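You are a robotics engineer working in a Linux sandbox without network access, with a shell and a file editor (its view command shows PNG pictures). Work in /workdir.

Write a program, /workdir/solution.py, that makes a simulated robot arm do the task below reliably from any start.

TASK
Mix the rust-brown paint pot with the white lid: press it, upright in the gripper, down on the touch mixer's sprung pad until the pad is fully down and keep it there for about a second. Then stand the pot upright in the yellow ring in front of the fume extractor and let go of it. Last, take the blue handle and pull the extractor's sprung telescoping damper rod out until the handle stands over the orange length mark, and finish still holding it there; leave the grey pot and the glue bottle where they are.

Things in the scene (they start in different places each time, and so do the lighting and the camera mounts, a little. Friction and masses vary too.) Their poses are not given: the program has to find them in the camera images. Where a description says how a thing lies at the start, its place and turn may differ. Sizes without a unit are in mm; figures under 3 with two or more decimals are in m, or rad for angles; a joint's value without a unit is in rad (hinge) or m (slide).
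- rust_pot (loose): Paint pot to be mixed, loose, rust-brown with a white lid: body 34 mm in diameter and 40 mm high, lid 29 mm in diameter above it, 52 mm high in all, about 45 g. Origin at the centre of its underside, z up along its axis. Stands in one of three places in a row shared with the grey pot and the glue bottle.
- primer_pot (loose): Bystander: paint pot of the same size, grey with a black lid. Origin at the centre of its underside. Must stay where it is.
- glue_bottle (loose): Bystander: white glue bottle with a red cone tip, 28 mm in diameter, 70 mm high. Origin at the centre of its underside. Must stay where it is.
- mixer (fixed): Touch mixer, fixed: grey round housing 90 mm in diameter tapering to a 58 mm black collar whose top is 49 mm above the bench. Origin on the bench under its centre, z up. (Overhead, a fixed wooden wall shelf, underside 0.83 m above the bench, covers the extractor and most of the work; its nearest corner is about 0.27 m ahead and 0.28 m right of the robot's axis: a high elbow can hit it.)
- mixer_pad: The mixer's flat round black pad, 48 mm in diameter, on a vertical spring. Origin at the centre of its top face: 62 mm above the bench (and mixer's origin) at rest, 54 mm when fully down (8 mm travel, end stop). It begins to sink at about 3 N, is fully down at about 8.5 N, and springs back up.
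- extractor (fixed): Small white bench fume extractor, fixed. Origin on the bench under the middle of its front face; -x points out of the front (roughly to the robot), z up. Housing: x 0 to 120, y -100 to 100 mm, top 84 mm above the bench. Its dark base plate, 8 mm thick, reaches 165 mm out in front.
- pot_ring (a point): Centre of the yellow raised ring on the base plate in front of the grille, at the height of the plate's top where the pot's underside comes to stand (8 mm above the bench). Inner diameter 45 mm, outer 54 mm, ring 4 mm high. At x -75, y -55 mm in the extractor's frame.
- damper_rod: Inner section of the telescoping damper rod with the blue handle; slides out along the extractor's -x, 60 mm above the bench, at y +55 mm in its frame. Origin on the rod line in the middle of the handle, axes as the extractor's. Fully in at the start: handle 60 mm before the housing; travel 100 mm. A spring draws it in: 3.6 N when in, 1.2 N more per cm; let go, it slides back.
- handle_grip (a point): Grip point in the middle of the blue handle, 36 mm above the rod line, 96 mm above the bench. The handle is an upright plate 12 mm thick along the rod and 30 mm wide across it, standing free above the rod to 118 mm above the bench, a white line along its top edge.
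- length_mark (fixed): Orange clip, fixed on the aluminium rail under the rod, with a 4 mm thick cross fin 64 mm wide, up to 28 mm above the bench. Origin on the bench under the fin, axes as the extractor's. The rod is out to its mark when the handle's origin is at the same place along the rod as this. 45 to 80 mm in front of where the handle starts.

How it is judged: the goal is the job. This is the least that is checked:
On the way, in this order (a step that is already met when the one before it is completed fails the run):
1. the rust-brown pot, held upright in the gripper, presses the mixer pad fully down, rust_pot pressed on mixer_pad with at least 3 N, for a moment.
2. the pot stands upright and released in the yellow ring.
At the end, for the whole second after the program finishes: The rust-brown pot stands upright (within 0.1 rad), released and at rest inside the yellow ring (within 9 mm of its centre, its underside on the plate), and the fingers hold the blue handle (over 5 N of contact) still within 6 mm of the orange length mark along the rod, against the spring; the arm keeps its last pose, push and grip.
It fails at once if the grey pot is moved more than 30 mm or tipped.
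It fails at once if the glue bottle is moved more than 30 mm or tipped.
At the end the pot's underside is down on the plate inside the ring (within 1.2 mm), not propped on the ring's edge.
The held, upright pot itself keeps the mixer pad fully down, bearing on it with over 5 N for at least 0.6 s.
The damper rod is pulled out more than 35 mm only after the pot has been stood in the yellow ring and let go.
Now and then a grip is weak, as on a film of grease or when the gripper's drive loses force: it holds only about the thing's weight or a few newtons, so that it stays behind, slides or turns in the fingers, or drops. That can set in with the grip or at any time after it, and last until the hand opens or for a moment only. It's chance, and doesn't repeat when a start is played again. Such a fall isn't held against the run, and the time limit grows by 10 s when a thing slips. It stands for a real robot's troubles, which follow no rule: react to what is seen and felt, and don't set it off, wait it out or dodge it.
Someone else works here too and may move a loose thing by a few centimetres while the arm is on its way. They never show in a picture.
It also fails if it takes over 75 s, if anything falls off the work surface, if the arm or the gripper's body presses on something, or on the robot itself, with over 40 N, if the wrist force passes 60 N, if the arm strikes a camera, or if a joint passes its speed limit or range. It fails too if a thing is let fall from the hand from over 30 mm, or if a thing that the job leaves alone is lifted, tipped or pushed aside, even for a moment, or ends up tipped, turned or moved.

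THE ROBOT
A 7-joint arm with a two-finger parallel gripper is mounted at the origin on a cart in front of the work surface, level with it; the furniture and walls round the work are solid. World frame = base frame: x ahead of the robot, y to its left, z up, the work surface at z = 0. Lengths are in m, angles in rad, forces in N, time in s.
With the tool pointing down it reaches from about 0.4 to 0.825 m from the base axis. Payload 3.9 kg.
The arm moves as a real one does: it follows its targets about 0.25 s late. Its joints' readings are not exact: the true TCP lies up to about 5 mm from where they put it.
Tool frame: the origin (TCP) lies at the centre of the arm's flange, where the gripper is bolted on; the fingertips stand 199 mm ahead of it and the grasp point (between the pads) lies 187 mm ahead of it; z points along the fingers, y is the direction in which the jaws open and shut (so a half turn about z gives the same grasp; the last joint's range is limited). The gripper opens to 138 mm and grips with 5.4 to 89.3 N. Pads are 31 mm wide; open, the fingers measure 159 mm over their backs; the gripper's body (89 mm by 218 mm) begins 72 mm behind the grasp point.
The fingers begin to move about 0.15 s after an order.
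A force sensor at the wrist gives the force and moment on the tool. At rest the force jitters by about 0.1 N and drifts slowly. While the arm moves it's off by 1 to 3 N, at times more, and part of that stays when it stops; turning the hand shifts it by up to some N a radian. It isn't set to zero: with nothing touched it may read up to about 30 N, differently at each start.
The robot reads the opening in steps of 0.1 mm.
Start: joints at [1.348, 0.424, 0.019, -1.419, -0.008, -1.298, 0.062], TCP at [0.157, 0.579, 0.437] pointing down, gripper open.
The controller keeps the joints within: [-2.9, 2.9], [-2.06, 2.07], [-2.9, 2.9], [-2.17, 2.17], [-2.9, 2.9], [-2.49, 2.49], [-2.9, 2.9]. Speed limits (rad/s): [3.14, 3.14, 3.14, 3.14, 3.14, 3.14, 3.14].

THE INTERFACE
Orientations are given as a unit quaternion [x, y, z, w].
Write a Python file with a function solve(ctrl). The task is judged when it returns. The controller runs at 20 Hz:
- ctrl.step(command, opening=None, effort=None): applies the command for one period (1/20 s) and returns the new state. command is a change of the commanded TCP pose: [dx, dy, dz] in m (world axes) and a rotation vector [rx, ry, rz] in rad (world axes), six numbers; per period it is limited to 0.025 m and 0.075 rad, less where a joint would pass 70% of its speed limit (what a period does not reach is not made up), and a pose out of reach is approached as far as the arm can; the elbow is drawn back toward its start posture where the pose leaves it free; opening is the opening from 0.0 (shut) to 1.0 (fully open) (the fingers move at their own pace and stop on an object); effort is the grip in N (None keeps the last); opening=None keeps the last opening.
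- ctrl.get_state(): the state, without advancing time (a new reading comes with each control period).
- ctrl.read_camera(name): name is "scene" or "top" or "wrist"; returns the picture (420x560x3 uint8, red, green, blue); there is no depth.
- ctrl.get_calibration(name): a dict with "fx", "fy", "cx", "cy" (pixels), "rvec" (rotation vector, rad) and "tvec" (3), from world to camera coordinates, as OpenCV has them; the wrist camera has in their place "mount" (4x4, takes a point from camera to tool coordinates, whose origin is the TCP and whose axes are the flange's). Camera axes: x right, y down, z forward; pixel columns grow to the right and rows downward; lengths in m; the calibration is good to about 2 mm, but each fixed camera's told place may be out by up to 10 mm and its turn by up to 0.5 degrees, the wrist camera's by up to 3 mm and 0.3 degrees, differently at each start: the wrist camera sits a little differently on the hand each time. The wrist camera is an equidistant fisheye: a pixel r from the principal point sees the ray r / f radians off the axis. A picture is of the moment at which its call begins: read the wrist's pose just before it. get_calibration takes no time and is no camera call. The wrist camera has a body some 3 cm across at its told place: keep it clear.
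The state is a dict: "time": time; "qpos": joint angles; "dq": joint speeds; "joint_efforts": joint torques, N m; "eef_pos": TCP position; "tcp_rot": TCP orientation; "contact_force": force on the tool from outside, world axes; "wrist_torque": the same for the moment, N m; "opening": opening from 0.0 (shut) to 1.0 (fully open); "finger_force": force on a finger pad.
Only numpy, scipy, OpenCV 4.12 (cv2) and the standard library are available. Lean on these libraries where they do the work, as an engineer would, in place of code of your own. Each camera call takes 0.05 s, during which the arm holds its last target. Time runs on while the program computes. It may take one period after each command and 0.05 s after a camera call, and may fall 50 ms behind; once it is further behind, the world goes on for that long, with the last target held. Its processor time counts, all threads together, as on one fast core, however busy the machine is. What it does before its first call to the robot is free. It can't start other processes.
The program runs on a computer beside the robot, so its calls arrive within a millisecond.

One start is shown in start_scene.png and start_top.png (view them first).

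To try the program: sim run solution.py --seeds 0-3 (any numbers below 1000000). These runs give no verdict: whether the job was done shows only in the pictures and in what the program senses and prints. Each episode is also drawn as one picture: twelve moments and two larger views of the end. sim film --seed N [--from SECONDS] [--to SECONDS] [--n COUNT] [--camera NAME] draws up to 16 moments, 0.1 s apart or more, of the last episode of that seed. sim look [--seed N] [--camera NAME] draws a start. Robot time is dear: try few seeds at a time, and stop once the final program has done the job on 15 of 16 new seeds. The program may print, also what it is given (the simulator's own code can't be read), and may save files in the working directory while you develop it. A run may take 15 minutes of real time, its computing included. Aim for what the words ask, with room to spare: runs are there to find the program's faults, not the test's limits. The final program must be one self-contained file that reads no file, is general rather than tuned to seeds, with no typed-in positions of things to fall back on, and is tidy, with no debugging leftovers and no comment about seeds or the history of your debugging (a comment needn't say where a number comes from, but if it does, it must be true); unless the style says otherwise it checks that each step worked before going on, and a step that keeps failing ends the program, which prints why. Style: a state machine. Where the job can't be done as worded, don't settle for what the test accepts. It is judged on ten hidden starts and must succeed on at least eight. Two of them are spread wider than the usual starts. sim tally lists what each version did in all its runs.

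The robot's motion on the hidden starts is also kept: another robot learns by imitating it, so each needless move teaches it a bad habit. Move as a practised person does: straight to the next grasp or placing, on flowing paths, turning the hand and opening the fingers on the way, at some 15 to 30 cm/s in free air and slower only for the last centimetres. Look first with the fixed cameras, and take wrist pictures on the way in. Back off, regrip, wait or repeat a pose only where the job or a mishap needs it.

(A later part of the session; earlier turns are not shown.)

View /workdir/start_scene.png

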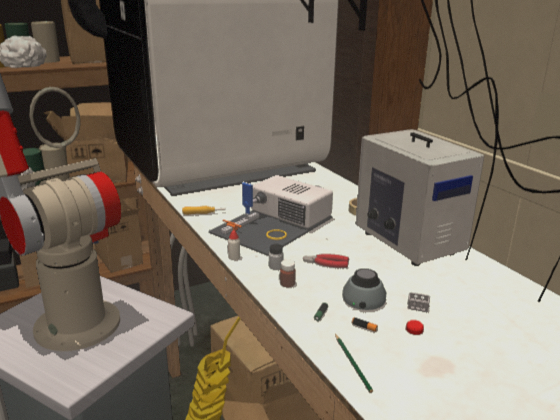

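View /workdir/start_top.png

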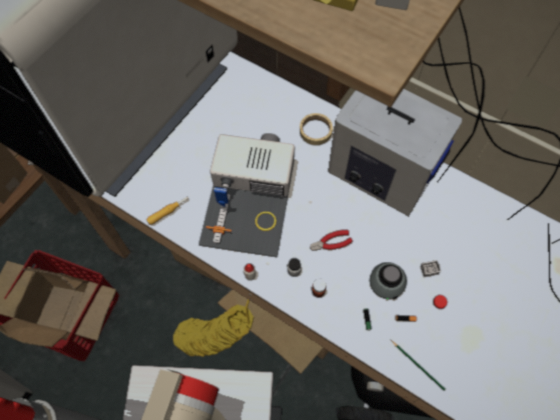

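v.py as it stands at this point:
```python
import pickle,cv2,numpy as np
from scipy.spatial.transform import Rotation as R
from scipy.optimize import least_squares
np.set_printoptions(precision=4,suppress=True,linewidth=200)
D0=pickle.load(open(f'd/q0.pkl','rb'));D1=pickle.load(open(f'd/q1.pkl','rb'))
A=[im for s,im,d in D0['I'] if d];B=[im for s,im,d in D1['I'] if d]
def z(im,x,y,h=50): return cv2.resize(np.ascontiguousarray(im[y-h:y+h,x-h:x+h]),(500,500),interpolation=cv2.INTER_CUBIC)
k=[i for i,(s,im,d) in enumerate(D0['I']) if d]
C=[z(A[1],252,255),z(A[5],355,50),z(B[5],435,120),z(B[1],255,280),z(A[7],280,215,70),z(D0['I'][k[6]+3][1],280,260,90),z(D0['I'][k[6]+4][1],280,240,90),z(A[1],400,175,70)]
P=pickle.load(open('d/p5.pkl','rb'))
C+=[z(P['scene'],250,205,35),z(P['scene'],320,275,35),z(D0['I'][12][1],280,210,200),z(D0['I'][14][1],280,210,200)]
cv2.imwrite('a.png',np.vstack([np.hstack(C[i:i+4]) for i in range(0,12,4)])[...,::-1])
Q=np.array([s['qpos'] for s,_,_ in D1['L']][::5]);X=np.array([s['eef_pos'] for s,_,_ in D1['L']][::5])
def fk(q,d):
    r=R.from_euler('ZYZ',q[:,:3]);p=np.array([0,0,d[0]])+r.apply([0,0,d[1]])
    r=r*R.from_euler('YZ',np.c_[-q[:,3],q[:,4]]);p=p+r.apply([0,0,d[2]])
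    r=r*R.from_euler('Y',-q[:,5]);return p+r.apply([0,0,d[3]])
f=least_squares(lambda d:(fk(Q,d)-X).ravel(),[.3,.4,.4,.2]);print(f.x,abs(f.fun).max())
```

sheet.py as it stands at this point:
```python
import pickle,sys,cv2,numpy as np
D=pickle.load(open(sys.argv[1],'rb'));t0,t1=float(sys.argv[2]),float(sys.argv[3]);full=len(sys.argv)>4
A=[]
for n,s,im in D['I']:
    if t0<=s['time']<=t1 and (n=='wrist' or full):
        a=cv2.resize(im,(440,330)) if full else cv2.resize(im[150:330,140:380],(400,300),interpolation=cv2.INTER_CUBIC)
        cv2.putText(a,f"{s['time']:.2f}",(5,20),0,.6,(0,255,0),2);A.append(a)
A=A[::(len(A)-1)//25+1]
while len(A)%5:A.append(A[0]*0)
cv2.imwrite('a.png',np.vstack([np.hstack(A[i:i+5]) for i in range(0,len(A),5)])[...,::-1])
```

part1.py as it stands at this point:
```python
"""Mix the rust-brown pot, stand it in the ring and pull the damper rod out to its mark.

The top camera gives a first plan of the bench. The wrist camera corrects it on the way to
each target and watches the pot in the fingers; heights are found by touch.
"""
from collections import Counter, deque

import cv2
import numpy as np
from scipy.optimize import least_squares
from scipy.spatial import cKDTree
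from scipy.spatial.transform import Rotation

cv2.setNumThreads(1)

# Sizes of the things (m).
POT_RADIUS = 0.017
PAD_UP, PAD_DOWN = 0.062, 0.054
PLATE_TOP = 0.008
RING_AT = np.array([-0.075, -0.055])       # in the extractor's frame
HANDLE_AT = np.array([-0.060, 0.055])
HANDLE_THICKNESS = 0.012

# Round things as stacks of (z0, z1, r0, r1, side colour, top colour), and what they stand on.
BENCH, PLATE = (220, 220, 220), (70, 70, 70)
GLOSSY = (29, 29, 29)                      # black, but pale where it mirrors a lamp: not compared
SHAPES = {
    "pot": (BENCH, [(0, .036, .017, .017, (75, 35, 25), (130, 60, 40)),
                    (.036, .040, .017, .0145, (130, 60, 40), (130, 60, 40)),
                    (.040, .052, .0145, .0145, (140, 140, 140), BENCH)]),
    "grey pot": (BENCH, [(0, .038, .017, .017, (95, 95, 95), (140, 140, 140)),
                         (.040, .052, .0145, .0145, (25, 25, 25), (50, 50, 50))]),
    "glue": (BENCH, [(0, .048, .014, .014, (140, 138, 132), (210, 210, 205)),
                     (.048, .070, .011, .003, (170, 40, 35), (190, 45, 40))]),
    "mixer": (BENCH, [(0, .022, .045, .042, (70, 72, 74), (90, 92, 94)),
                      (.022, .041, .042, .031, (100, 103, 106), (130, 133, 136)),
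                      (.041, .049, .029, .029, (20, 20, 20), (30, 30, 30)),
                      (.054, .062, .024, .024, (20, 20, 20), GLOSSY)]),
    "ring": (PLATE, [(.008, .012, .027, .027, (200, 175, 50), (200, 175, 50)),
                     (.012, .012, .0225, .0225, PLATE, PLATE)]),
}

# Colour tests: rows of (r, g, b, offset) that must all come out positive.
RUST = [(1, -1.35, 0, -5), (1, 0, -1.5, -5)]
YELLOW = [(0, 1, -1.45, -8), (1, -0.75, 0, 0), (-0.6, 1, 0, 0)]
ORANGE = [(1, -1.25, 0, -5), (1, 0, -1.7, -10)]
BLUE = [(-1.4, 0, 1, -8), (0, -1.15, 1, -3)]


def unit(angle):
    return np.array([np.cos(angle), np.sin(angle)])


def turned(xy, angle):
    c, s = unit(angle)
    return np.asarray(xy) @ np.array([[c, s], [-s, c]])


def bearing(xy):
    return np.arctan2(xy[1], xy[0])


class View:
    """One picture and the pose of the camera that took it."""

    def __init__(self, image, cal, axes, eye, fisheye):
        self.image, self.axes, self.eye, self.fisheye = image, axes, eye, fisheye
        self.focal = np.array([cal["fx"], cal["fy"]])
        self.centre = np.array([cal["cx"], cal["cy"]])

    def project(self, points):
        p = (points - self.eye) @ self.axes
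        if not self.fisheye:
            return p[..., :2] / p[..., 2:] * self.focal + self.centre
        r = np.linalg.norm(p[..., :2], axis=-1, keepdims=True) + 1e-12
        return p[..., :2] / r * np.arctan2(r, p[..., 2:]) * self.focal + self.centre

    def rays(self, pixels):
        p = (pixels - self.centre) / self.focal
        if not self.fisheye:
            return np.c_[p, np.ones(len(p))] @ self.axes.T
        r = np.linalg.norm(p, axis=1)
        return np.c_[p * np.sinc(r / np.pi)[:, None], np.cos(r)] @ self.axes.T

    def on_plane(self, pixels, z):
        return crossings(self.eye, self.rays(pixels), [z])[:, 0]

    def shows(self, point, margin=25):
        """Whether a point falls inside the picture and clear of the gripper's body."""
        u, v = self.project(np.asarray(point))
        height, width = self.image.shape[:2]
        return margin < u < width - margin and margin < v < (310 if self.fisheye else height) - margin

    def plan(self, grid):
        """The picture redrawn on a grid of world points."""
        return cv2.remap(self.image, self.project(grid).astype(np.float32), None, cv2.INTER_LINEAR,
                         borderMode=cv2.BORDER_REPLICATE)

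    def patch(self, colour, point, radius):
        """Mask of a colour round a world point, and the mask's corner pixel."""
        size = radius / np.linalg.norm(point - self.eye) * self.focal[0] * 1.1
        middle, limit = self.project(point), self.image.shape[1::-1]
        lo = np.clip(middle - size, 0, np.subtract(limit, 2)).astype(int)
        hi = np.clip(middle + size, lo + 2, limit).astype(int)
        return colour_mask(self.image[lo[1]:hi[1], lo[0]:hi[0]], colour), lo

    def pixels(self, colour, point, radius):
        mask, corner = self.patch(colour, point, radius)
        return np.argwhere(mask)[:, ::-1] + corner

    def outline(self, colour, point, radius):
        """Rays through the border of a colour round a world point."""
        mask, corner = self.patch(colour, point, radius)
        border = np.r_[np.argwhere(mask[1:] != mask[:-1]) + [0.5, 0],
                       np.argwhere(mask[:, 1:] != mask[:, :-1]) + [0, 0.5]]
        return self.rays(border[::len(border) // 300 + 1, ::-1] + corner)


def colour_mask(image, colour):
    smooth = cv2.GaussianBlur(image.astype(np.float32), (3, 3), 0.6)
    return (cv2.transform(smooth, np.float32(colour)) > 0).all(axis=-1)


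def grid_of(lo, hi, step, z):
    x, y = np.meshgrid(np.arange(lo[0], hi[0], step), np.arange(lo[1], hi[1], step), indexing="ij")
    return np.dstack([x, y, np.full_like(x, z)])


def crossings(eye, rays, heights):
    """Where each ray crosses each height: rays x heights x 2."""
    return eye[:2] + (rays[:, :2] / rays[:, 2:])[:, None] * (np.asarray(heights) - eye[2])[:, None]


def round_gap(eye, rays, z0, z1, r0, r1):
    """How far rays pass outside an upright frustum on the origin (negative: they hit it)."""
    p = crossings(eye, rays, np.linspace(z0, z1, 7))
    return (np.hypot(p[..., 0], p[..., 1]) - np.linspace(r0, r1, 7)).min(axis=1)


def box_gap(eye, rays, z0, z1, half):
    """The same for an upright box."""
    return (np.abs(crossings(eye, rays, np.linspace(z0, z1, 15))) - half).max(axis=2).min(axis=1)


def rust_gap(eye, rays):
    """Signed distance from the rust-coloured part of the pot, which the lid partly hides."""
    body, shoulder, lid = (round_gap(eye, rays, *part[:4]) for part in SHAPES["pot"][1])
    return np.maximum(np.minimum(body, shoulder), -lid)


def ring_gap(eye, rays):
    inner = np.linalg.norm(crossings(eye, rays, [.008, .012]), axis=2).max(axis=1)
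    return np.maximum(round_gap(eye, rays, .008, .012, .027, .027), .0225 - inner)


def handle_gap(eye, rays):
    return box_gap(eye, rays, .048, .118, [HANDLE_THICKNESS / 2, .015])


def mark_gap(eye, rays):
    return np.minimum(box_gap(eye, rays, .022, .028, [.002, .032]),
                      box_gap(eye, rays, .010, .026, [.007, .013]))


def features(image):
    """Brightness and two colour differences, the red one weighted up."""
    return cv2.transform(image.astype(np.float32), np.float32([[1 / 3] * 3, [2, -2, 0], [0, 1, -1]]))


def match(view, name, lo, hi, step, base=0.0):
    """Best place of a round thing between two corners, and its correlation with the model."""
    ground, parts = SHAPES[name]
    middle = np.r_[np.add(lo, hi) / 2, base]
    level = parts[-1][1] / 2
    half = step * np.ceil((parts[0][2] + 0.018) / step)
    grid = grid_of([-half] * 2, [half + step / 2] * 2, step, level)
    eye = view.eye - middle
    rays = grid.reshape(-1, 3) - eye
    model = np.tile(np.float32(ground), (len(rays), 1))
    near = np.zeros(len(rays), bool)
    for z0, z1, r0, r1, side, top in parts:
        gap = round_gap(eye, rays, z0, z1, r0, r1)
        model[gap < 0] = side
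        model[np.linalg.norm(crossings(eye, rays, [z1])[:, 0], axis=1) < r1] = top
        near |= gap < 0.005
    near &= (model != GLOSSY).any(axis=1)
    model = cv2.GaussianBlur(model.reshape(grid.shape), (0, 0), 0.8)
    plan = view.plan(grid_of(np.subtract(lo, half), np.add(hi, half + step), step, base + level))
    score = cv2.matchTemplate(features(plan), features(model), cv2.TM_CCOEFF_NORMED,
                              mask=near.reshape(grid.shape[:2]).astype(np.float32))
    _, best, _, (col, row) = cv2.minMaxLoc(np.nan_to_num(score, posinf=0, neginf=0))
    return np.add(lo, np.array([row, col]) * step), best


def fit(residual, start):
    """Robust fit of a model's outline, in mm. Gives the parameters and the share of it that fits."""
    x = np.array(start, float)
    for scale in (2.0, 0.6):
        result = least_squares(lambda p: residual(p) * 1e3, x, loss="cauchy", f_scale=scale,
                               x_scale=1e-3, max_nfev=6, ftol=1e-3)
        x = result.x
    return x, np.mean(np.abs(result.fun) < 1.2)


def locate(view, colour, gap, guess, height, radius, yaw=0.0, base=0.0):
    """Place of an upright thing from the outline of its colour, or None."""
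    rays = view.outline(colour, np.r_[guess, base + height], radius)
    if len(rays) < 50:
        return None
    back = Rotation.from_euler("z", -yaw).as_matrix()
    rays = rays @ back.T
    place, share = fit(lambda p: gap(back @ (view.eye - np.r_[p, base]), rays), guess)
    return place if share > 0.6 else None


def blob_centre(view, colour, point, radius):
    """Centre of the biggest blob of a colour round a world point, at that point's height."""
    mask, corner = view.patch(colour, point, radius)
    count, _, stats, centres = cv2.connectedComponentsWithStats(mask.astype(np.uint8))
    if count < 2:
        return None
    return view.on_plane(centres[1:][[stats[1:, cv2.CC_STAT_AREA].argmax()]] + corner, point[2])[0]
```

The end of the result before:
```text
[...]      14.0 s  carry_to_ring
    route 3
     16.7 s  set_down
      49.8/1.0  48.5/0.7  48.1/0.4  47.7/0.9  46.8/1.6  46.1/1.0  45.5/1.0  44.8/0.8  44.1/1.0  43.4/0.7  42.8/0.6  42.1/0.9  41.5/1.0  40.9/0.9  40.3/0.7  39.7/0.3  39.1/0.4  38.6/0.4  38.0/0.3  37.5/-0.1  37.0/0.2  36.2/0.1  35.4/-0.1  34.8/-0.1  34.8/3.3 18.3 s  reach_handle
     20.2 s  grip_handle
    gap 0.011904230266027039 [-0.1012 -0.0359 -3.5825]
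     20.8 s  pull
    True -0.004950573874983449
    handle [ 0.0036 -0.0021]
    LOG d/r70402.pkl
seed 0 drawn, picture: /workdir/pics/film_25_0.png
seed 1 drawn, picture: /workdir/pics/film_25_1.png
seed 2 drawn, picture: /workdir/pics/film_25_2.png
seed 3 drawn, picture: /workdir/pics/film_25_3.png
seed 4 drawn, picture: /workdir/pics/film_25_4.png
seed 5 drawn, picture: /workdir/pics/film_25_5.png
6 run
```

```bash
cd /workdir; cat > v.py <<'E'
import pickle,cv2,numpy as np,glob
import matplotlib; matplotlib.use('Agg'); import matplotlib.pyplot as plt
E
python3 v.py; cat > v.py <<'E'
import pickle,cv2,numpy as np,glob
from scipy.spatial.transform import Rotation as R
from scipy.optimize import least_squares
np.set_printoptions(precision=2,suppress=True,linewidth=200)
Q=[];X=[];Z=[]
for f in glob.glob('d/r*.pkl'):
    D=pickle.load(open(f,'rb'))
    for s,c,o in D['S'][::6]: Q.append(s['qpos']);X.append(s['eef_pos']);Z.append(R.from_quat(s['tcp_rot']).apply([0,0,1]))
Q,X,Z=map(np.array,(Q,X,Z))
def fk(q,d):
    r=R.from_euler('ZYZ',q[:,:3]);p=np.array([0,0,d[0]])+r.apply([d[4],0,d[1]])+R.from_euler('Z',q[:,0]).apply([d[6],0,0])
    r=r*R.from_euler('Y',-q[:,3]);p=p+r.apply([d[5],0,d[2]]);r=r*R.from_euler('Z',q[:,4]);p=p+r.apply([d[7],0,0])
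    r=r*R.from_euler('Y',-q[:,5]);return p+r.apply([0,0,d[3]])
f=least_squares(lambda d:(fk(Q,d)-X).ravel(),[.3,.4,.4,.2,0,0,0,0]);print(f.x*1e3,abs(f.fun).max(),Q.min(0),Q.max(0))
D=pickle.load(open('d/r70402.pkl','rb'))
cmd=np.cumsum([c[:3] for s,c,o in D['S']],0)+[.157,.579,.437]
for (s,c,o),p in list(zip(D['S'],cmd))[-70::2]: print(round(s['time'],2),p*1e3,(s['eef_pos']-p)*1e3,s['contact_force']-D['S'][-70][0]['contact_force'],round(s['opening']*138,1))
E
python3 v.py; python3 sheet.py d/r26752.pkl 4 30
```

View /workdir/a.png

```text
[325.65 530.25 463.63 183.    -7.21 115.92 -41.03 -63.92] 0.04340642022066965 [-0.6   0.23 -0.62 -2.07 -0.11 -1.29 -2.69] [ 1.35  0.75  0.03 -1.38  0.55 -0.47  1.88]
19.18 [658.33  -0.06 328.4 ] [-12.4  -37.85 -15.85] [0. 0. 0.] 58.0
19.28 [662.03  10.92 329.34] [-11.55 -35.28  -9.79] [ 0.93 -0.72 -0.16] 58.0
19.43 [664.71  19.51 318.69] [ -7.08 -21.91   6.73] [ 1.92 -0.94  1.14] 50.4
19.53 [665.2   21.15 305.86] [ -4.89 -10.47  20.49] [ 2.18 -0.43 -0.32] 50.1
19.68 [665.15  21.12 297.36] [-2.    0.09 23.  ] [ 0.74  1.09 -0.33] 50.0
19.78 [665.13  21.1  291.48] [ 0.88 -0.96 22.  ] [1.95 0.12 0.53] 50.0
19.93 [660.67  20.49 289.48] [ 4.83 -1.76 10.86] [ 1.64 -1.08 -0.46] 50.0
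20.03 [659.11  20.28 285.75] [ 4.98 -2.32  8.9 ] [ 1.31 -1.18  0.  ] 50.0
20.18 [658.21  20.11 285.57] [ 2.63 -2.71  2.93] [ 0.76 -0.67 -0.5 ] 50.0
20.28 [658.21  20.11 285.57] [ 1.15 -2.7   0.56] [ 0.59 -0.78 -0.48] 50.0
20.38 [658.21  20.11 285.57] [ 0.4  -2.2  -1.01] [ 0.94 -0.67  0.02] 50.0
20.48 [658.21  20.11 285.57] [ 0.06 -1.5  -1.91] [ 1.06 -0.14  0.11] 50.0
20.58 [658.21  20.11 285.57] [-0.08 -1.11 -2.4 ] [ 1.29 -0.45  0.13] 44.0
20.68 [658.21  20.11 285.57] [-0.14 -0.91 -2.75] [ 1.08 -0.75 -0.05] 20.5
20.78 [658.21  20.11 285.57] [-0.21 -0.92 -2.71] [ 0.64 -0.84 -2.83] 11.9
20.88 [656.83  21.83 282.07] [ 1.03 -2.68  0.81] [ 0.85 -1.02 -5.34] 11.9
20.98 [644.2   22.76 281.73] [13.28 -3.65  1.14] [ 1.61 -0.53 -3.35] 11.9
21.08 [630.75  23.87 281.81] [23.29 -4.68  1.06] [ 6.79 -0.08 -4.37] 11.9
21.18 [612.33  25.1  281.97] [33.43 -5.27  0.87] [ 7.44 -0.81 -3.49] 11.9
21.28 [598.27  25.91 281.93] [35.61 -4.86  0.91] [ 8.88 -2.61 -5.68] 11.9
21.38 [590.22  26.7  281.59] [29.78 -4.54  1.25] [10.83 -2.17 -7.25] 11.9
21.48 [585.44  26.53 280.92] [22.28 -3.48  1.9 ] [10.05 -3.02 -8.98] 11.9
21.58 [580.14  27.1  280.76] [18.63 -3.46  2.02] [10.91 -2.26 -8.2 ] 12.0
21.68 [577.79  27.3  280.8 ] [14.14 -3.18  1.96] [11.93 -2.97 -8.12] 12.0
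21.78 [577.63  27.38 280.87] [ 9.06 -2.86  1.89] [12.83 -2.39 -8.47] 12.0
21.88 [577.63  27.47 280.81] [ 6.   -2.71  1.94] [13.11 -2.34 -9.23] 12.0
21.98 [577.63  27.41 280.83] [ 4.54 -2.55  1.91] [13.31 -2.8  -9.3 ] 12.0
22.08 [577.63  27.37 280.85] [ 3.87 -2.48  1.89] [13.41 -2.39 -9.25] 12.0
22.18 [577.64  27.51 280.81] [ 3.53 -2.62  1.93] [13.46 -2.12 -9.02] 12.0
22.28 [577.64  27.54 280.82] [ 3.36 -2.65  1.93] [13.43 -1.86 -9.1 ] 12.0
22.43 [577.64  27.57 280.83] [ 3.23 -2.69  1.9 ] [13.41 -1.95 -8.98] 12.0
22.53 [577.64  27.54 280.83] [ 3.18 -2.65  1.91] [13.34 -2.04 -9.18] 12.0
22.63 [577.64  27.51 280.81] [ 3.14 -2.62  1.92] [13.38 -2.06 -9.19] 12.0
22.73 [577.64  27.55 280.82] [ 3.1  -2.67  1.93] [13.38 -1.97 -9.17] 12.0
22.83 [577.64  27.57 280.8 ] [ 3.06 -2.68  1.93] [13.27 -2.01 -9.22] 12.0
Traceback (most recent call last):
  File "/workdir/v.py", line 2, in <module>
    import matplotlib; matplotlib.use('Agg'); import matplotlib.pyplot as plt
    ^^^^^^^^^^^^^^^^^
ModuleNotFoundError: No module named 'matplotlib'
```

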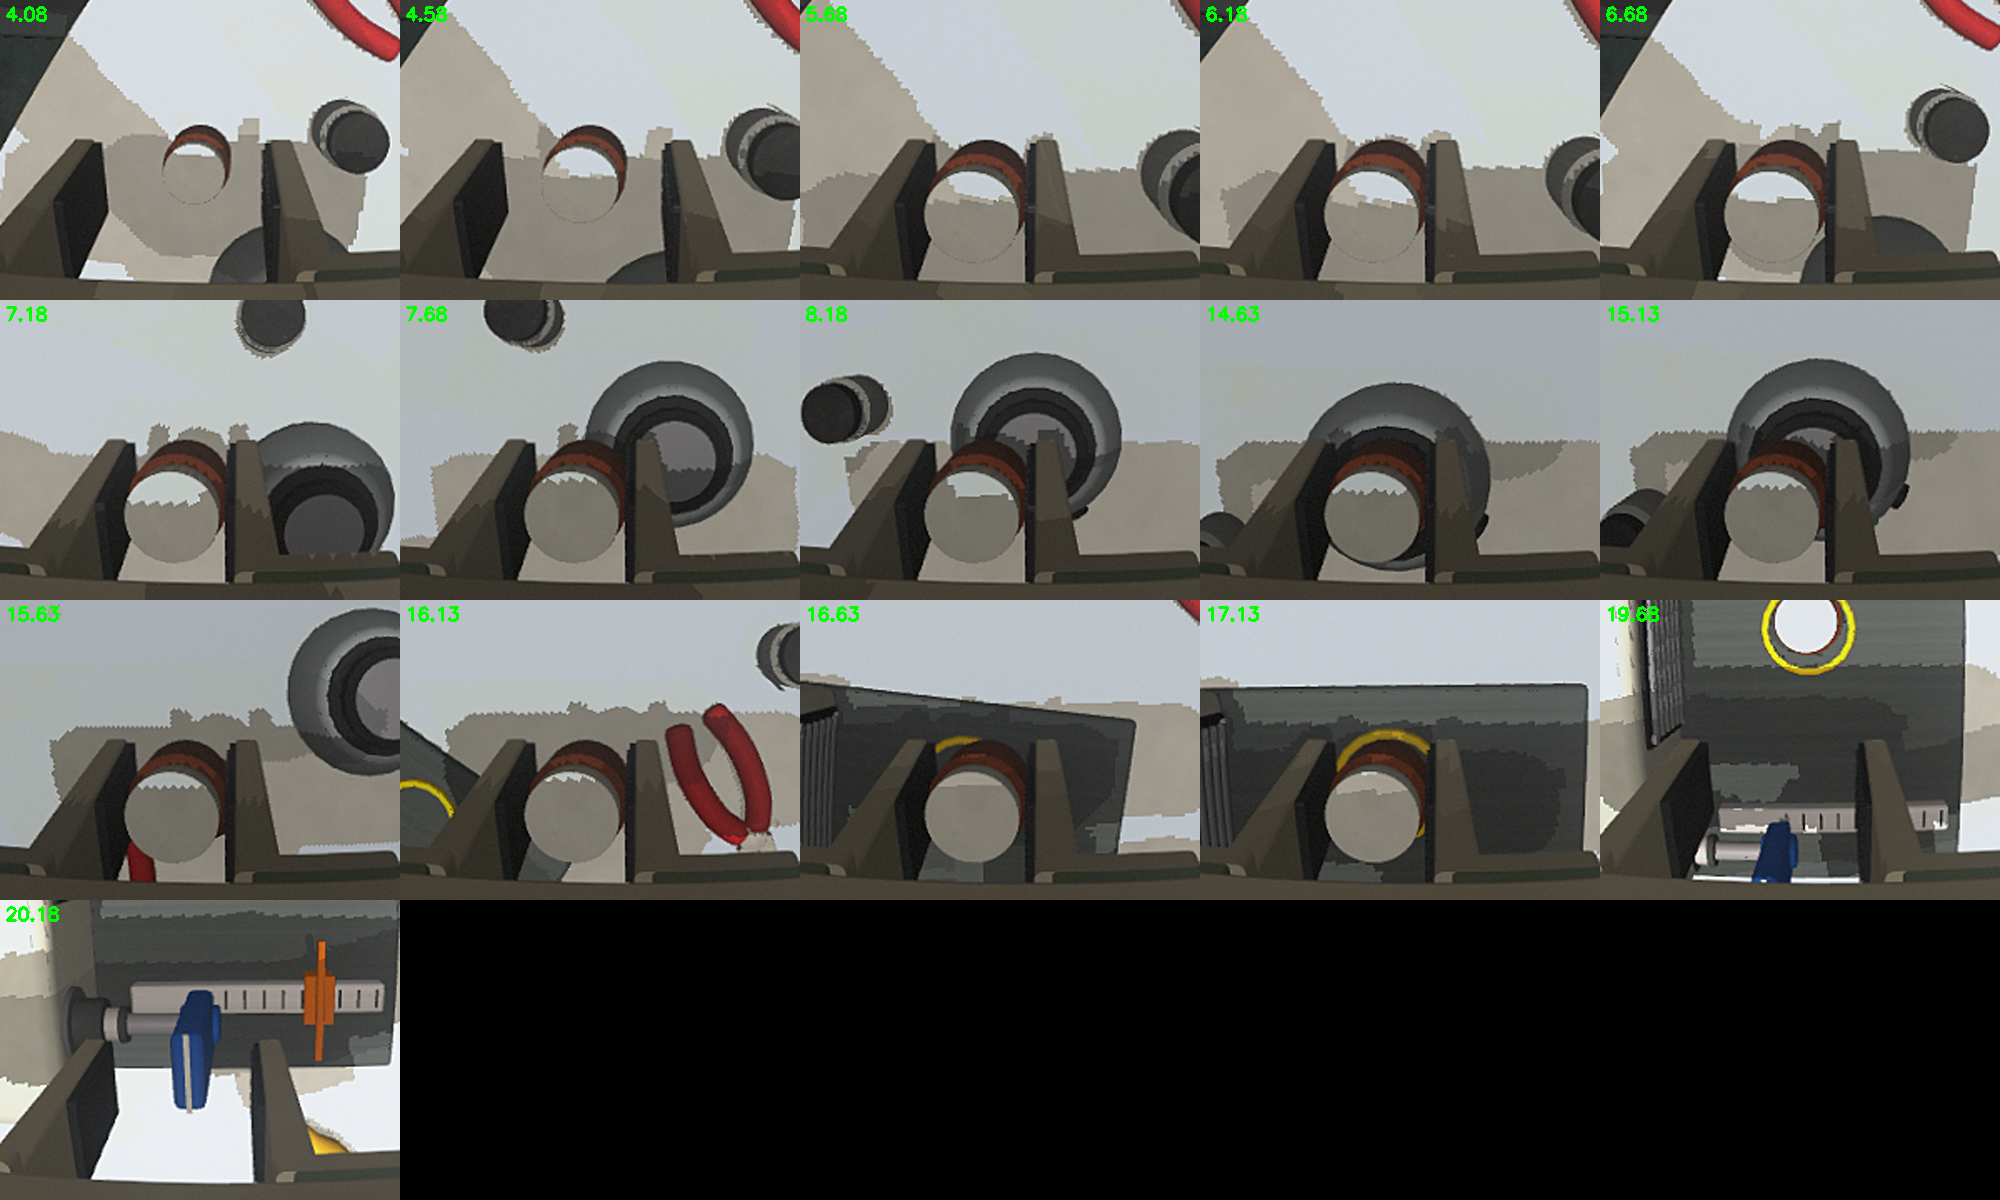

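```bash
cd /workdir; cat > v.py <<'E'
import pickle,cv2,numpy as np,glob,itertools
from scipy.spatial.transform import Rotation as R
from scipy.optimize import least_squares
np.set_printoptions(precision=2,suppress=True,linewidth=200)
Q=[];X=[];Z=[]
for f in glob.glob('d/r*.pkl'):
    D=pickle.load(open(f,'rb'))
    for s,c,o in D['S'][::6]: Q.append(s['qpos']);X.append(s['eef_pos']);Z.append(s['tcp_rot'])
Q,X,Z=map(np.array,(Q,X,Z));Z=R.from_quat(Z)
best=[]
for sg in itertools.product([1,-1],repeat=3):
    q=Q*[1,1,sg[0],-1,sg[1],-1,sg[2]]
    r=R.from_euler('ZYZ',q[:,:3])*R.from_euler('YZY',q[:,3:6])*R.from_euler('Z',q[:,6]);d=r.inv()*Z
    best.append(((d*d[0].inv()).magnitude().max(),sg))
print(sorted(best)[:2]);sg=min(best)[1];q=Q*[1,1,sg[0],-1,sg[1],-1,sg[2]]
rs=[R.identity(len(q))]
for i,a in enumerate('ZYZYZYZ'): rs.append(rs[-1]*R.from_euler(a,q[:,i]))
A=np.concatenate([r.as_matrix() for r in rs],2).reshape(-1,24)
x=np.linalg.lstsq(A,X.ravel(),rcond=1e-3)[0];print(x.reshape(8,3)*1e3,abs(A@x-X.ravel()).max())
for f in ['d/r50641.pkl','d/r98008.pkl','d/r73488.pkl','d/r96713.pkl']:
    D=pickle.load(open(f,'rb'));cmd=np.cumsum([c[2] for s,c,o in D['S']])+.437
    t=np.array([s['time'] for s,c,o in D['S']]);F=np.array([s['contact_force'][2] for s,c,o in D['S']]);z=np.array([s['eef_pos'][2] for s,c,o in D['S']]);F-=F[(t>7.5)&(t<8.2)].mean()
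    i=np.where((F>6.5)&(t>8))[0][0]
    print(f);print(np.c_[(z-cmd)*1e3,F][i-3:i+36].T.round(1))
E
python3 v.py
cat > t3.py <<'E'
import pickle,glob,cv2,numpy as np
A=[]
for f in sorted(glob.glob('d/r*.pkl')):
    D=pickle.load(open(f,'rb'));I=[(s,im) for n,s,im in D['I'] if n=='wrist' and abs(s['opening']*138-33.5)<1]
    row=[]
    for s,im in (I[1],I[-1]):
        c=im[215:305,205:295];f_=cv2.GaussianBlur(c.astype('f4'),(3,3),.6);r,g,b=cv2.split(f_)
        print(f,im[238:262:3,252].tolist())
        row+=[c,np.dstack([np.clip((r-g)*6,0,255)]*3).astype('u1'),np.dstack([np.clip(((r+2)/(g+2)-1)*300,0,255)]*3).astype('u1')]
    A.append(cv2.resize(np.hstack(row),None,fx=3,fy=3,interpolation=cv2.INTER_NEAREST))
cv2.imwrite('a.png',np.vstack(A)[...,::-1])
E
python3 t3.py
```

View /workdir/a.png

```text
[(np.float64(7.576981897902259e-16), (1, 1, 1)), (np.float64(1.1015575667129756), (1, -1, 1))]
[[  0.     0.   116.95]
 [ -0.    32.8  116.95]
 [  0.    32.8  250.95]
 [ -0.   -28.52 250.95]
 [  0.   -28.52 203.06]
 [ -0.   -20.68 203.06]
 [ -0.   -20.68  72.07]
 [ -0.    -0.    72.07]] 7.771561172376096e-16
d/r50641.pkl
[[  3.1   3.    2.9   2.9   2.8   2.8   2.8   2.8   3.    3.1   3.1   3.    2.8   2.5   2.2   1.8   1.3   0.9   0.3  -0.3  -0.9  -1.6  -2.2  -2.7  -3.2  -3.5  -3.6  -3.7  -3.7  -3.6  -5.   -8.
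  -12.4 -17.8 -29.  -30.7 -29.5 -26.2 -15.9]
 [  5.8   6.    6.4   6.6   6.9   7.1   7.4   7.7  11.3  13.6  15.8  17.6  19.4  20.9  22.   23.2  24.   25.   25.9  26.7  27.4  28.1  26.   23.7  21.2  18.6  16.5  14.5  13.   11.8  10.5   9.5
    7.6   7.1   5.1   3.4  -0.3  -1.4   1.3]]
d/r98008.pkl
[[  2.7   2.5   2.4   2.2   2.1   2.    1.9   1.8   1.7   1.5   1.4   1.4   1.3   0.9   0.6   0.3  -0.   -0.2  -0.4  -0.6  -0.8  -1.   -1.2  -1.4  -1.3  -1.1  -0.9  -0.8  -0.8  -0.9  -0.9  -0.9
   -0.9  -0.9  -0.9  -2.4  -5.4  -9.8 -15.7]
 [  5.8   6.1   6.4   6.7   6.8   6.9   6.8   7.1   7.4   7.7   7.9   8.7  10.8  12.1  13.6  14.8  15.8  16.9  17.9  18.7  19.7  20.7  21.7  21.1  20.2  19.3  18.9  18.9  19.1  19.4  19.5  19.3
   19.3  19.3  19.3  19.2  18.7  16.4  10.8]]
d/r73488.pkl
[[  2.4   2.2   2.1   1.9   1.8   1.6   1.4   1.4   1.4   1.3   1.4   1.1   0.8   0.3  -0.1  -0.5  -0.8  -1.1  -1.3  -1.6  -1.6  -1.3  -1.1  -1.   -1.   -1.   -1.   -1.1  -1.   -1.   -1.   -1.
   -1.   -2.5  -5.5  -9.9 -15.8 -28.8 -31.3]
 [  5.7   6.1   6.4   6.6   7.1   7.2   7.4   7.5   7.6   7.8   9.5  11.2  13.5  15.4  17.   18.4  19.9  21.1  22.3  22.4  21.1  20.2  19.7  19.5  19.7  19.9  20.   20.   19.9  19.9  19.8  19.8
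   19.7  19.6  19.   16.7  11.2   6.6   4.3]]
d/r96713.pkl
[[2.8 2.5 2.2 2.1 1.9 1.7 1.6 1.6 1.5 1.5 1.5 1.5 1.4 1.4 1.4 1.5 1.4 1.3 1.2 1.2 1.2 1.2 1.2 1.2 1.3 1.3 1.3 1.3 1.2 1.2 1.2 1.2 1.2 1.3 1.2 1.3 1.3 1.3 1.2]
 [5.6 6.1 6.2 6.6 7.1 7.2 7.1 7.1 7.  7.2 7.4 7.5 7.9 7.7 7.8 8.4 8.7 9.1 9.3 9.4 9.2 9.1 9.1 9.  9.  9.  9.  9.  9.1 9.1 9.1 9.1 9.  9.1 8.9 9.  9.  9.  9. ]]
d/r26752.pkl [[54, 44, 42], [51, 41, 39], [110, 61, 45], [105, 59, 44], [73, 71, 66], [72, 69, 66], [204, 213, 218], [196, 204, 209]]
d/r26752.pkl [[45, 27, 23], [46, 30, 26], [102, 49, 31], [75, 42, 30], [68, 66, 60], [75, 72, 65], [163, 158, 144], [157, 153, 139]]
d/r50641.pkl [[35, 18, 13], [32, 12, 0], [80, 37, 22], [79, 37, 18], [63, 49, 40], [67, 67, 61], [162, 166, 162], [153, 157, 157]]
d/r50641.pkl [[41, 22, 9], [36, 17, 8], [88, 41, 16], [63, 28, 12], [61, 60, 52], [69, 71, 64], [197, 203, 199], [185, 190, 188]]
d/r70402.pkl [[54, 23, 7], [59, 26, 9], [69, 69, 62], [71, 68, 60], [145, 140, 124], [142, 136, 121], [143, 136, 120], [142, 137, 120]]
d/r70402.pkl [[106, 47, 24], [110, 48, 21], [80, 80, 71], [128, 119, 102], [209, 220, 222], [209, 220, 221], [210, 219, 222], [211, 221, 222]]
d/r71551.pkl [[49, 20, 10], [97, 96, 88], [183, 182, 167], [197, 193, 180], [198, 194, 180], [197, 195, 180], [198, 195, 180], [197, 194, 178]]
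d/r71551.pkl [[66, 49, 40], [94, 94, 85], [107, 107, 97], [115, 110, 106], [111, 111, 103], [112, 110, 103], [111, 111, 101], [112, 112, 104]]
d/r73488.pkl [[46, 22, 11], [42, 19, 10], [76, 36, 20], [87, 39, 19], [87, 72, 62], [88, 85, 78], [183, 180, 163], [251, 247, 231]]
d/r73488.pkl [[50, 22, 14], [51, 26, 10], [80, 39, 19], [96, 44, 19], [68, 62, 59], [84, 81, 75], [215, 209, 189], [232, 228, 212]]
d/r96713.pkl [[55, 34, 22], [57, 34, 25], [68, 37, 26], [69, 34, 25], [82, 72, 62], [99, 94, 80], [126, 118, 103], [138, 131, 115]]
d/r96713.pkl [[61, 37, 24], [58, 32, 19], [96, 45, 28], [93, 45, 25], [88, 69, 58], [96, 92, 78], [182, 169, 147], [214, 200, 176]]
d/r98008.pkl [[45, 20, 7], [64, 29, 12], [65, 28, 15], [78, 78, 72], [82, 78, 72], [140, 136, 124], [139, 135, 124], [142, 138, 125]]
d/r98008.pkl [[46, 22, 6], [62, 27, 12], [67, 33, 22], [79, 81, 75], [81, 78, 71], [140, 137, 125], [139, 134, 123], [140, 135, 123]]
```

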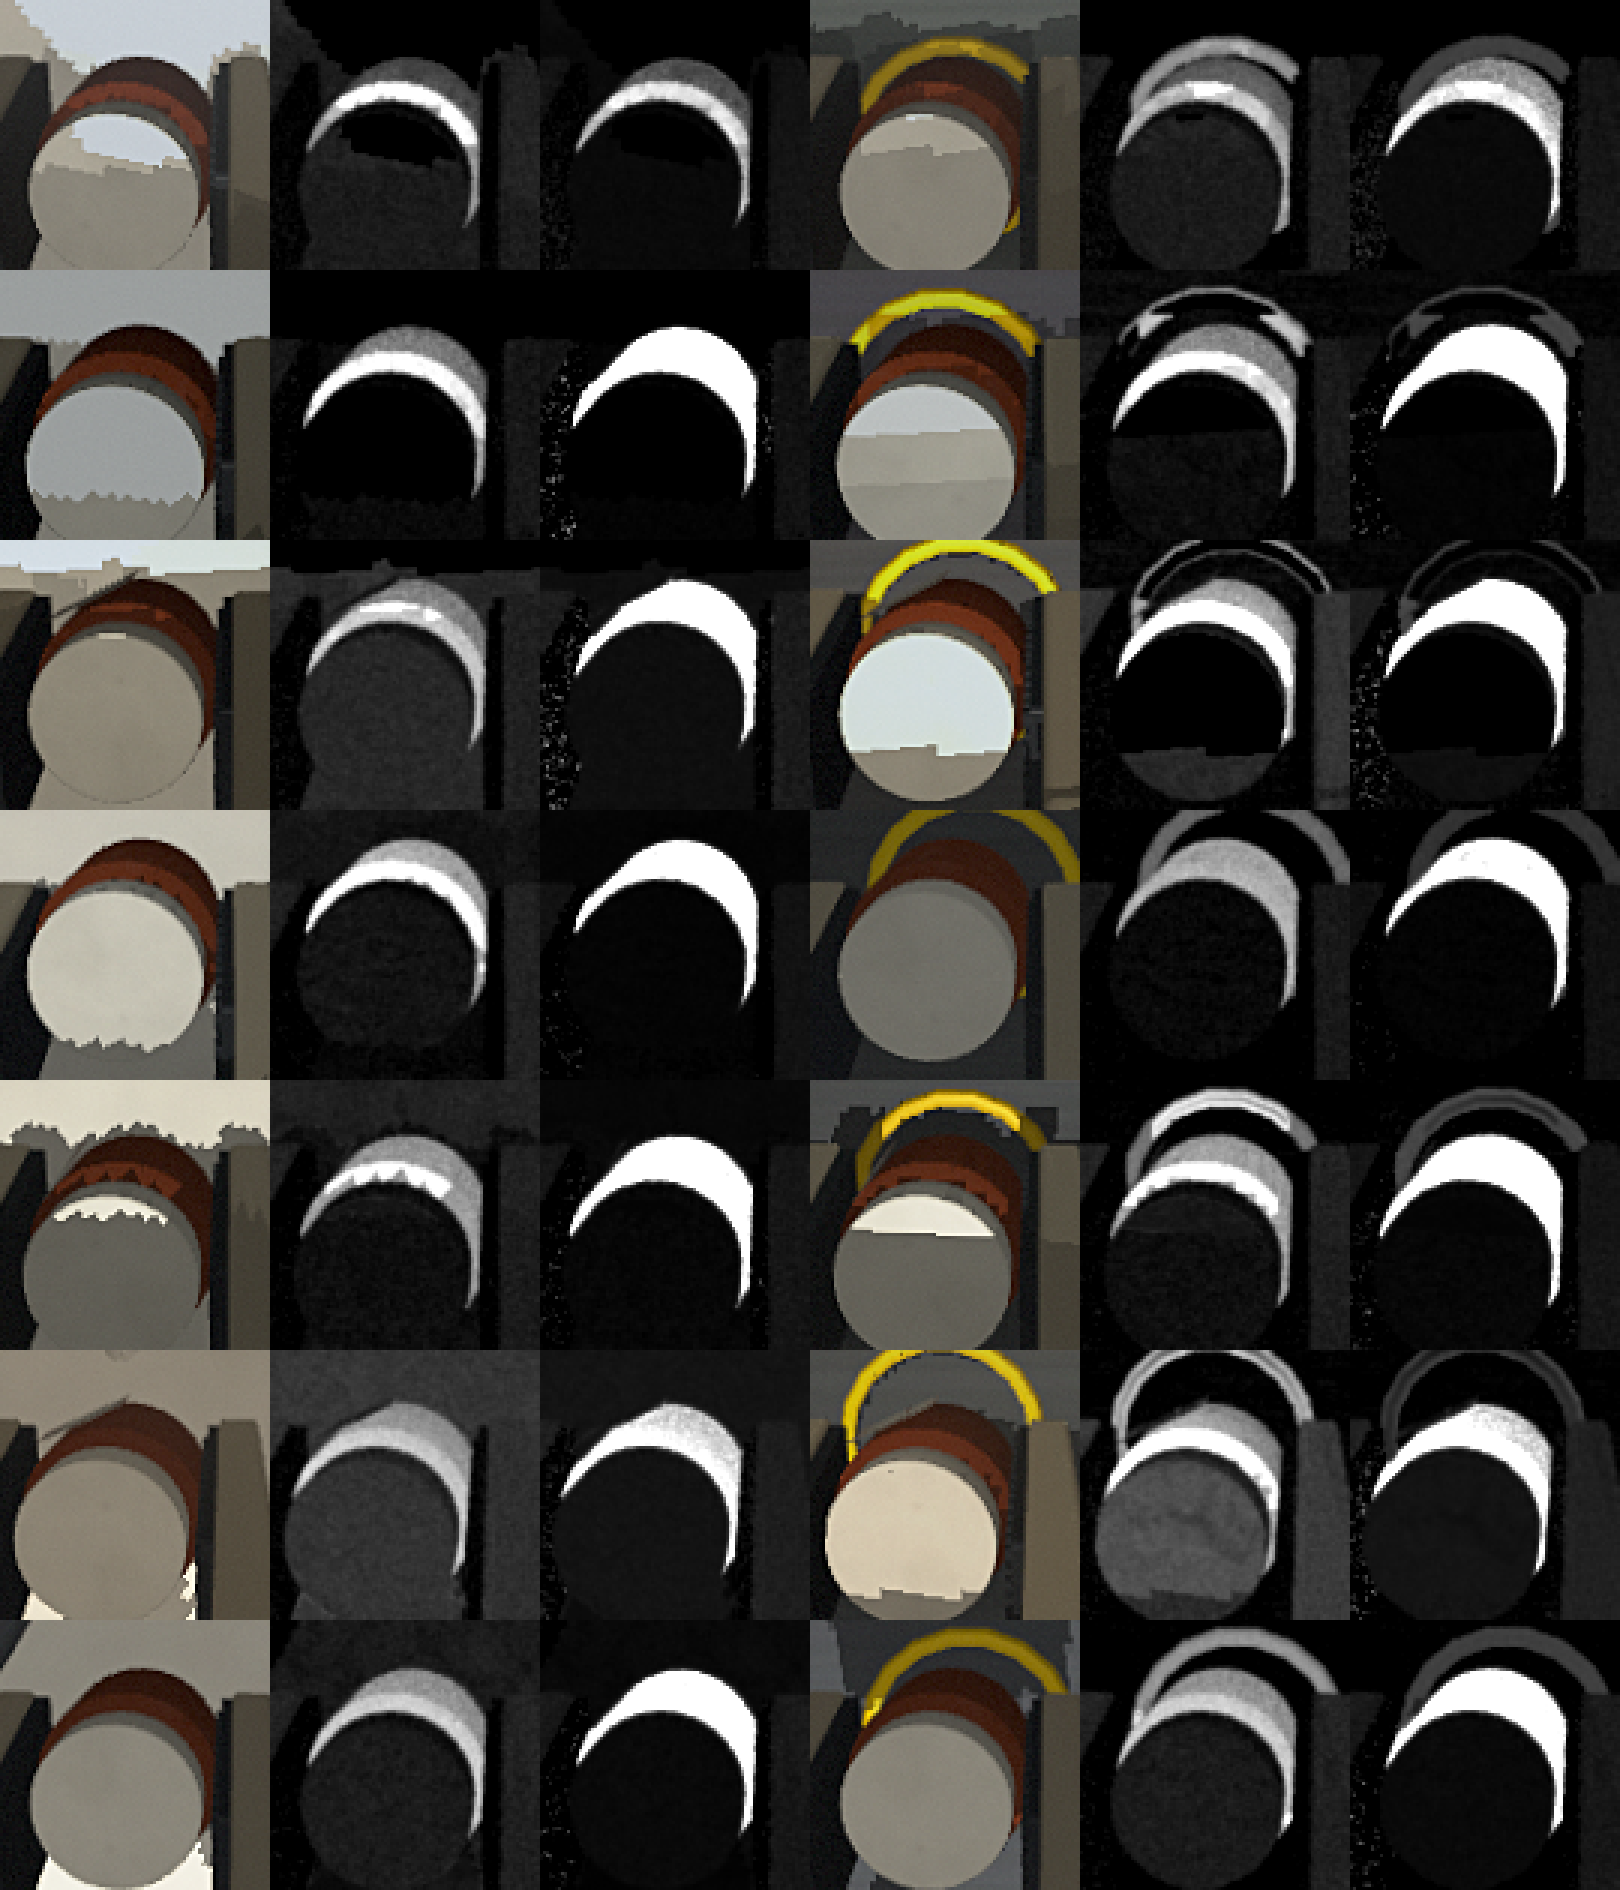

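```bash
cd /workdir; python3 - <<'E'
s=open('part1.py').read()
s=s.replace("RUST = [(1, -1.35, 0, -5), (1, 0, -1.5, -5)]","RUST = [(1, -1.1, 0, -3), (1, -1.7, 0.7, -3), (1, 0, -1.12, -3), (-0.08, 1.08, -1, 4)]")
s=s.replace('''    return (cv2.transform(smooth, np.float32(colour)) > 0).all(axis=-1)
''','''    mask = (cv2.transform(smooth, np.float32(colour)) > 0).all(axis=-1)
    _, labels, stats, _ = cv2.connectedComponentsWithStats(mask.astype(np.uint8))
    return mask & (stats[labels, cv2.CC_STAT_AREA] >= 8)
''')
s+='''

def pot_overlap(view, place, base):
    """Intersection over union of the rust colour round a place with an upright pot there."""
    mask, corner = view.patch(RUST, np.r_[place, base + 0.026], 0.03)
    pixels = np.argwhere(np.ones_like(mask[::2, ::2]))[:, ::-1] * 2 + corner
    model = rust_gap(view.eye - np.r_[place, base], view.rays(pixels)) < 0
    seen = mask[::2, ::2].ravel()
    return (model & seen).sum() / max((model | seen).sum(), 1)


def rust_blobs(view, point, radius):
    """Middle pixels of the pot-sized patches of rust colour round a world point, nearest first."""
    mask, corner = view.patch(RUST, point, radius)
    joined = cv2.morphologyEx(mask.astype(np.uint8), cv2.MORPH_CLOSE, np.ones((5, 5), np.uint8))
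    blobs = []
    for contour in cv2.findContours(joined, cv2.RETR_EXTERNAL, cv2.CHAIN_APPROX_NONE)[0]:
        middle, size = cv2.minEnclosingCircle(contour)
        spot = view.on_plane(np.array([middle]) + corner, point[2])[0]
        size *= np.linalg.norm(np.r_[spot, point[2]] - view.eye) / view.focal[0]
        if 0.010 < size < 0.034 and np.linalg.norm(spot - point[:2]) < radius:
            blobs.append((np.linalg.norm(spot - point[:2]), np.array([middle]) + corner))
    return [middle for _, middle in sorted(blobs, key=lambda blob: blob[0])]


def held_pot(view, grasp, heading, start):
    """The pot in the fingers, or None: its underside ahead of, beside and above the grasp point,
    and the angle by which it is tipped ahead."""
    level = Rotation.from_euler("z", heading).as_matrix()
    rays = view.outline(RUST, grasp + level @ [start[0], 0, start[2] + 0.026], 0.034) @ level
    if len(rays) < 50:
        return None
    eye, units = (view.eye - grasp) @ level, np.array([1, 1, 1, 0.02])

    def residual(p):
        c, s = unit(p[3] / units[3])
        tip = np.array([[c, 0, s], [0, 1, 0], [-s, 0, c]])
        nearness = np.linalg.norm(eye - start[:3]) / np.linalg.norm(eye - p[:3])
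        return rust_gap((eye - p[:3]) @ tip, rays @ tip) * nearness

    found, share = fit(residual, start * units)
    return found / units if share > 0.7 else None
'''
open('part1.py','w').write(s)
E
cat > t4.py <<'E'
import pickle,time,sys,glob
exec(open('part1.py').read())
np.set_printoptions(precision=1,suppress=True,linewidth=200)
def wv(s,im,c):
    r=Rotation.from_quat(s['tcp_rot']).as_matrix();M=c['mount']
    return View(im,c,r@M[:3,:3],s['eef_pos']+r@M[:3,3],True),s['eef_pos']+r[:,2]*.187,bearing(r[:2,0])
for f in sorted(glob.glob('d/r*.pkl')):
    D=pickle.load(open(f,'rb'));H=[];pot=None;t=time.process_time()
    for n,s,im in D['I']:
        if n=='wrist' and abs(s['opening']*138-33.5)<1:
            v,g,h=wv(s,im,D['c']['wrist'])
            if pot is None:pot=g[:2];tg=s['time']
            r=held_pot(v,g,h,np.array([0,0,-.028,0]));H.append(r*1e3 if r is not None else np.full(4,np.nan))
    H=np.array(H);print(f,len(H),np.isnan(H[:,0]).sum(),H[0],np.nanmean(H,0),np.nanmin(H,0),np.nanmax(H,0),round((time.process_time()-t)/len(H),3))
    o=[]
    for n,s,im in D['I']:
        if n=='wrist' and s['time']<tg:
            v,g,h=wv(s,im,D['c']['wrist']);t=time.process_time()
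            if not v.shows(np.r_[pot,.03],15):continue
            e=[]
            for b in rust_blobs(v,np.r_[pot,.03],.2):
                p=locate(v,RUST,rust_gap,v.on_plane(b,.03)[0],.026,.032)
                e.append('None' if p is None else f'{(p-pot)*1e3} {pot_overlap(v,p,0):.2f}')
            o.append(' '.join(e)+f' ({(time.process_time()-t)*1e3:.0f})')
    print('    ',' | '.join(o))
E
OMP_NUM_THREADS=1 python3 t4.py
```

```text
d/r26752.pkl 23 3 [ -2.5  -0.3 -32.1  21.8] [ -2.4  -0.3 -32.4  15.7] [ -2.9  -0.5 -34.3   2.1] [ -2.   -0.1 -31.4  24.8] 0.015
     [-0.7 -1.6] 0.94 None [ 59.1 104.3] 0.07 (35) | [-1.  -2.1] 0.87 None None None (46) | [-1.2 -1.9] 0.88 None None (34) | [-1.3 -1.9] 0.84 None (29) | [-1.4 -1.8] 0.89 None None (39)
d/r50641.pkl 18 0 [ -0.8  -1.2 -24.1  13.4] [ -0.5  -1.3 -23.8  10.3] [ -0.9  -1.6 -24.6  -5.8] [  0.5  -1.1 -20.6  22. ] 0.015
     [ 3.4 -0.1] 0.94 None None (26) | [3.  0.4] 0.95 None None (22) | [2.9 0.9] 0.96 None None None (34) | [2.6 1.7] 0.92 None None (30) | [2.6 2.7] 0.80 None None (29) | [2.3 3.3] 0.84 (20) | [2.1 3.4] 0.90 (19) | [2.1 3.2] 0.91 (21)
d/r70402.pkl 20 3 [  2.2  -1.1 -28.5   7.2] [  2.3  -1.2 -28.2   6.9] [  1.7  -1.3 -29.   -6. ] [  3.   -1.1 -26.6  24.2] 0.012
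     [2.6 3.3] 0.83 None None (32) | None None None (29) | [2.7 3. ] 0.93 None (24) | [2.9 3. ] 0.96 None None None (39) | [2.8 2.9] 0.95 None None (38)
d/r71551.pkl 23 0 [  4.5  -1.4 -27.7  15.5] [  4.8  -1.3 -27.7   3.9] [  4.1  -1.9 -30.4 -33.5] [  5.7  -1.  -21.6  25. ] 0.015
     [1.7 2.5] 0.93 None (24) | [1.7 2.7] 0.89 None (24) | [2.  2.7] 0.93 None None (36) | [2.1 2.6] 0.94 None None (38)
d/r73488.pkl 17 1 [ -0.8  -0.4 -26.4   7.5] [ -0.7  -0.5 -26.2   7.7] [ -1.1  -0.8 -27.2  -4.7] [ -0.3  -0.3 -23.4  17. ] 0.013
     [ 14.3 -19.6] 0.91 None (17) | [1.3 1.8] 0.89 None (17) | [1.4 2.1] 0.85 None (18) | [1.3 2.4] 0.91 None None None (29) | [1.4 3. ] 0.87 None None (27) | [1.5 3.2] 0.91 None (21) | [1.4 3. ] 0.93 None (22) | [1.4 2.8] 0.98 None (24)
d/r96713.pkl 24 2 [ -0.6   1.8 -29.8   0.9] [ -0.8   1.5 -28.2  11.8] [ -1.4  -0.4 -30.1  -6.4] [  0.3   1.8 -15.5  37.3] 0.015
     [-0.4 -0.7] 0.89 None None (30) | [-0.3 -0.6] 0.95 None None None (38) | [-0.3 -0.6] 0.89 [ 50.4 -50.3] 0.00 None None (39) | [-0.3 -0.6] 0.93 None None None (43)
d/r98008.pkl 21 1 [  0.1  -0.9 -30.3   6. ] [ -0.1  -0.9 -30.7  11.2] [ -0.7  -1.  -31.6  -2.4] [  0.5  -0.8 -29.9  25.8] 0.013
     [-19.    3.4] 0.90 None (17) | [-19.1   4.1] 0.90 None (16) | [-19.3   4.7] 0.87 None None (18) | [-19.1   5.8] 0.91 None None (24) | [-1.4 -2.4] 0.91 None None None (32) | [-0.9 -1.6] 0.76 None None (24) | [-0.2 -0.5] 0.95 None None (28) | [-0.3 -0.5] 0.94 None None (31) | [-0.2 -0.4] 0.95 None None (35)
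```

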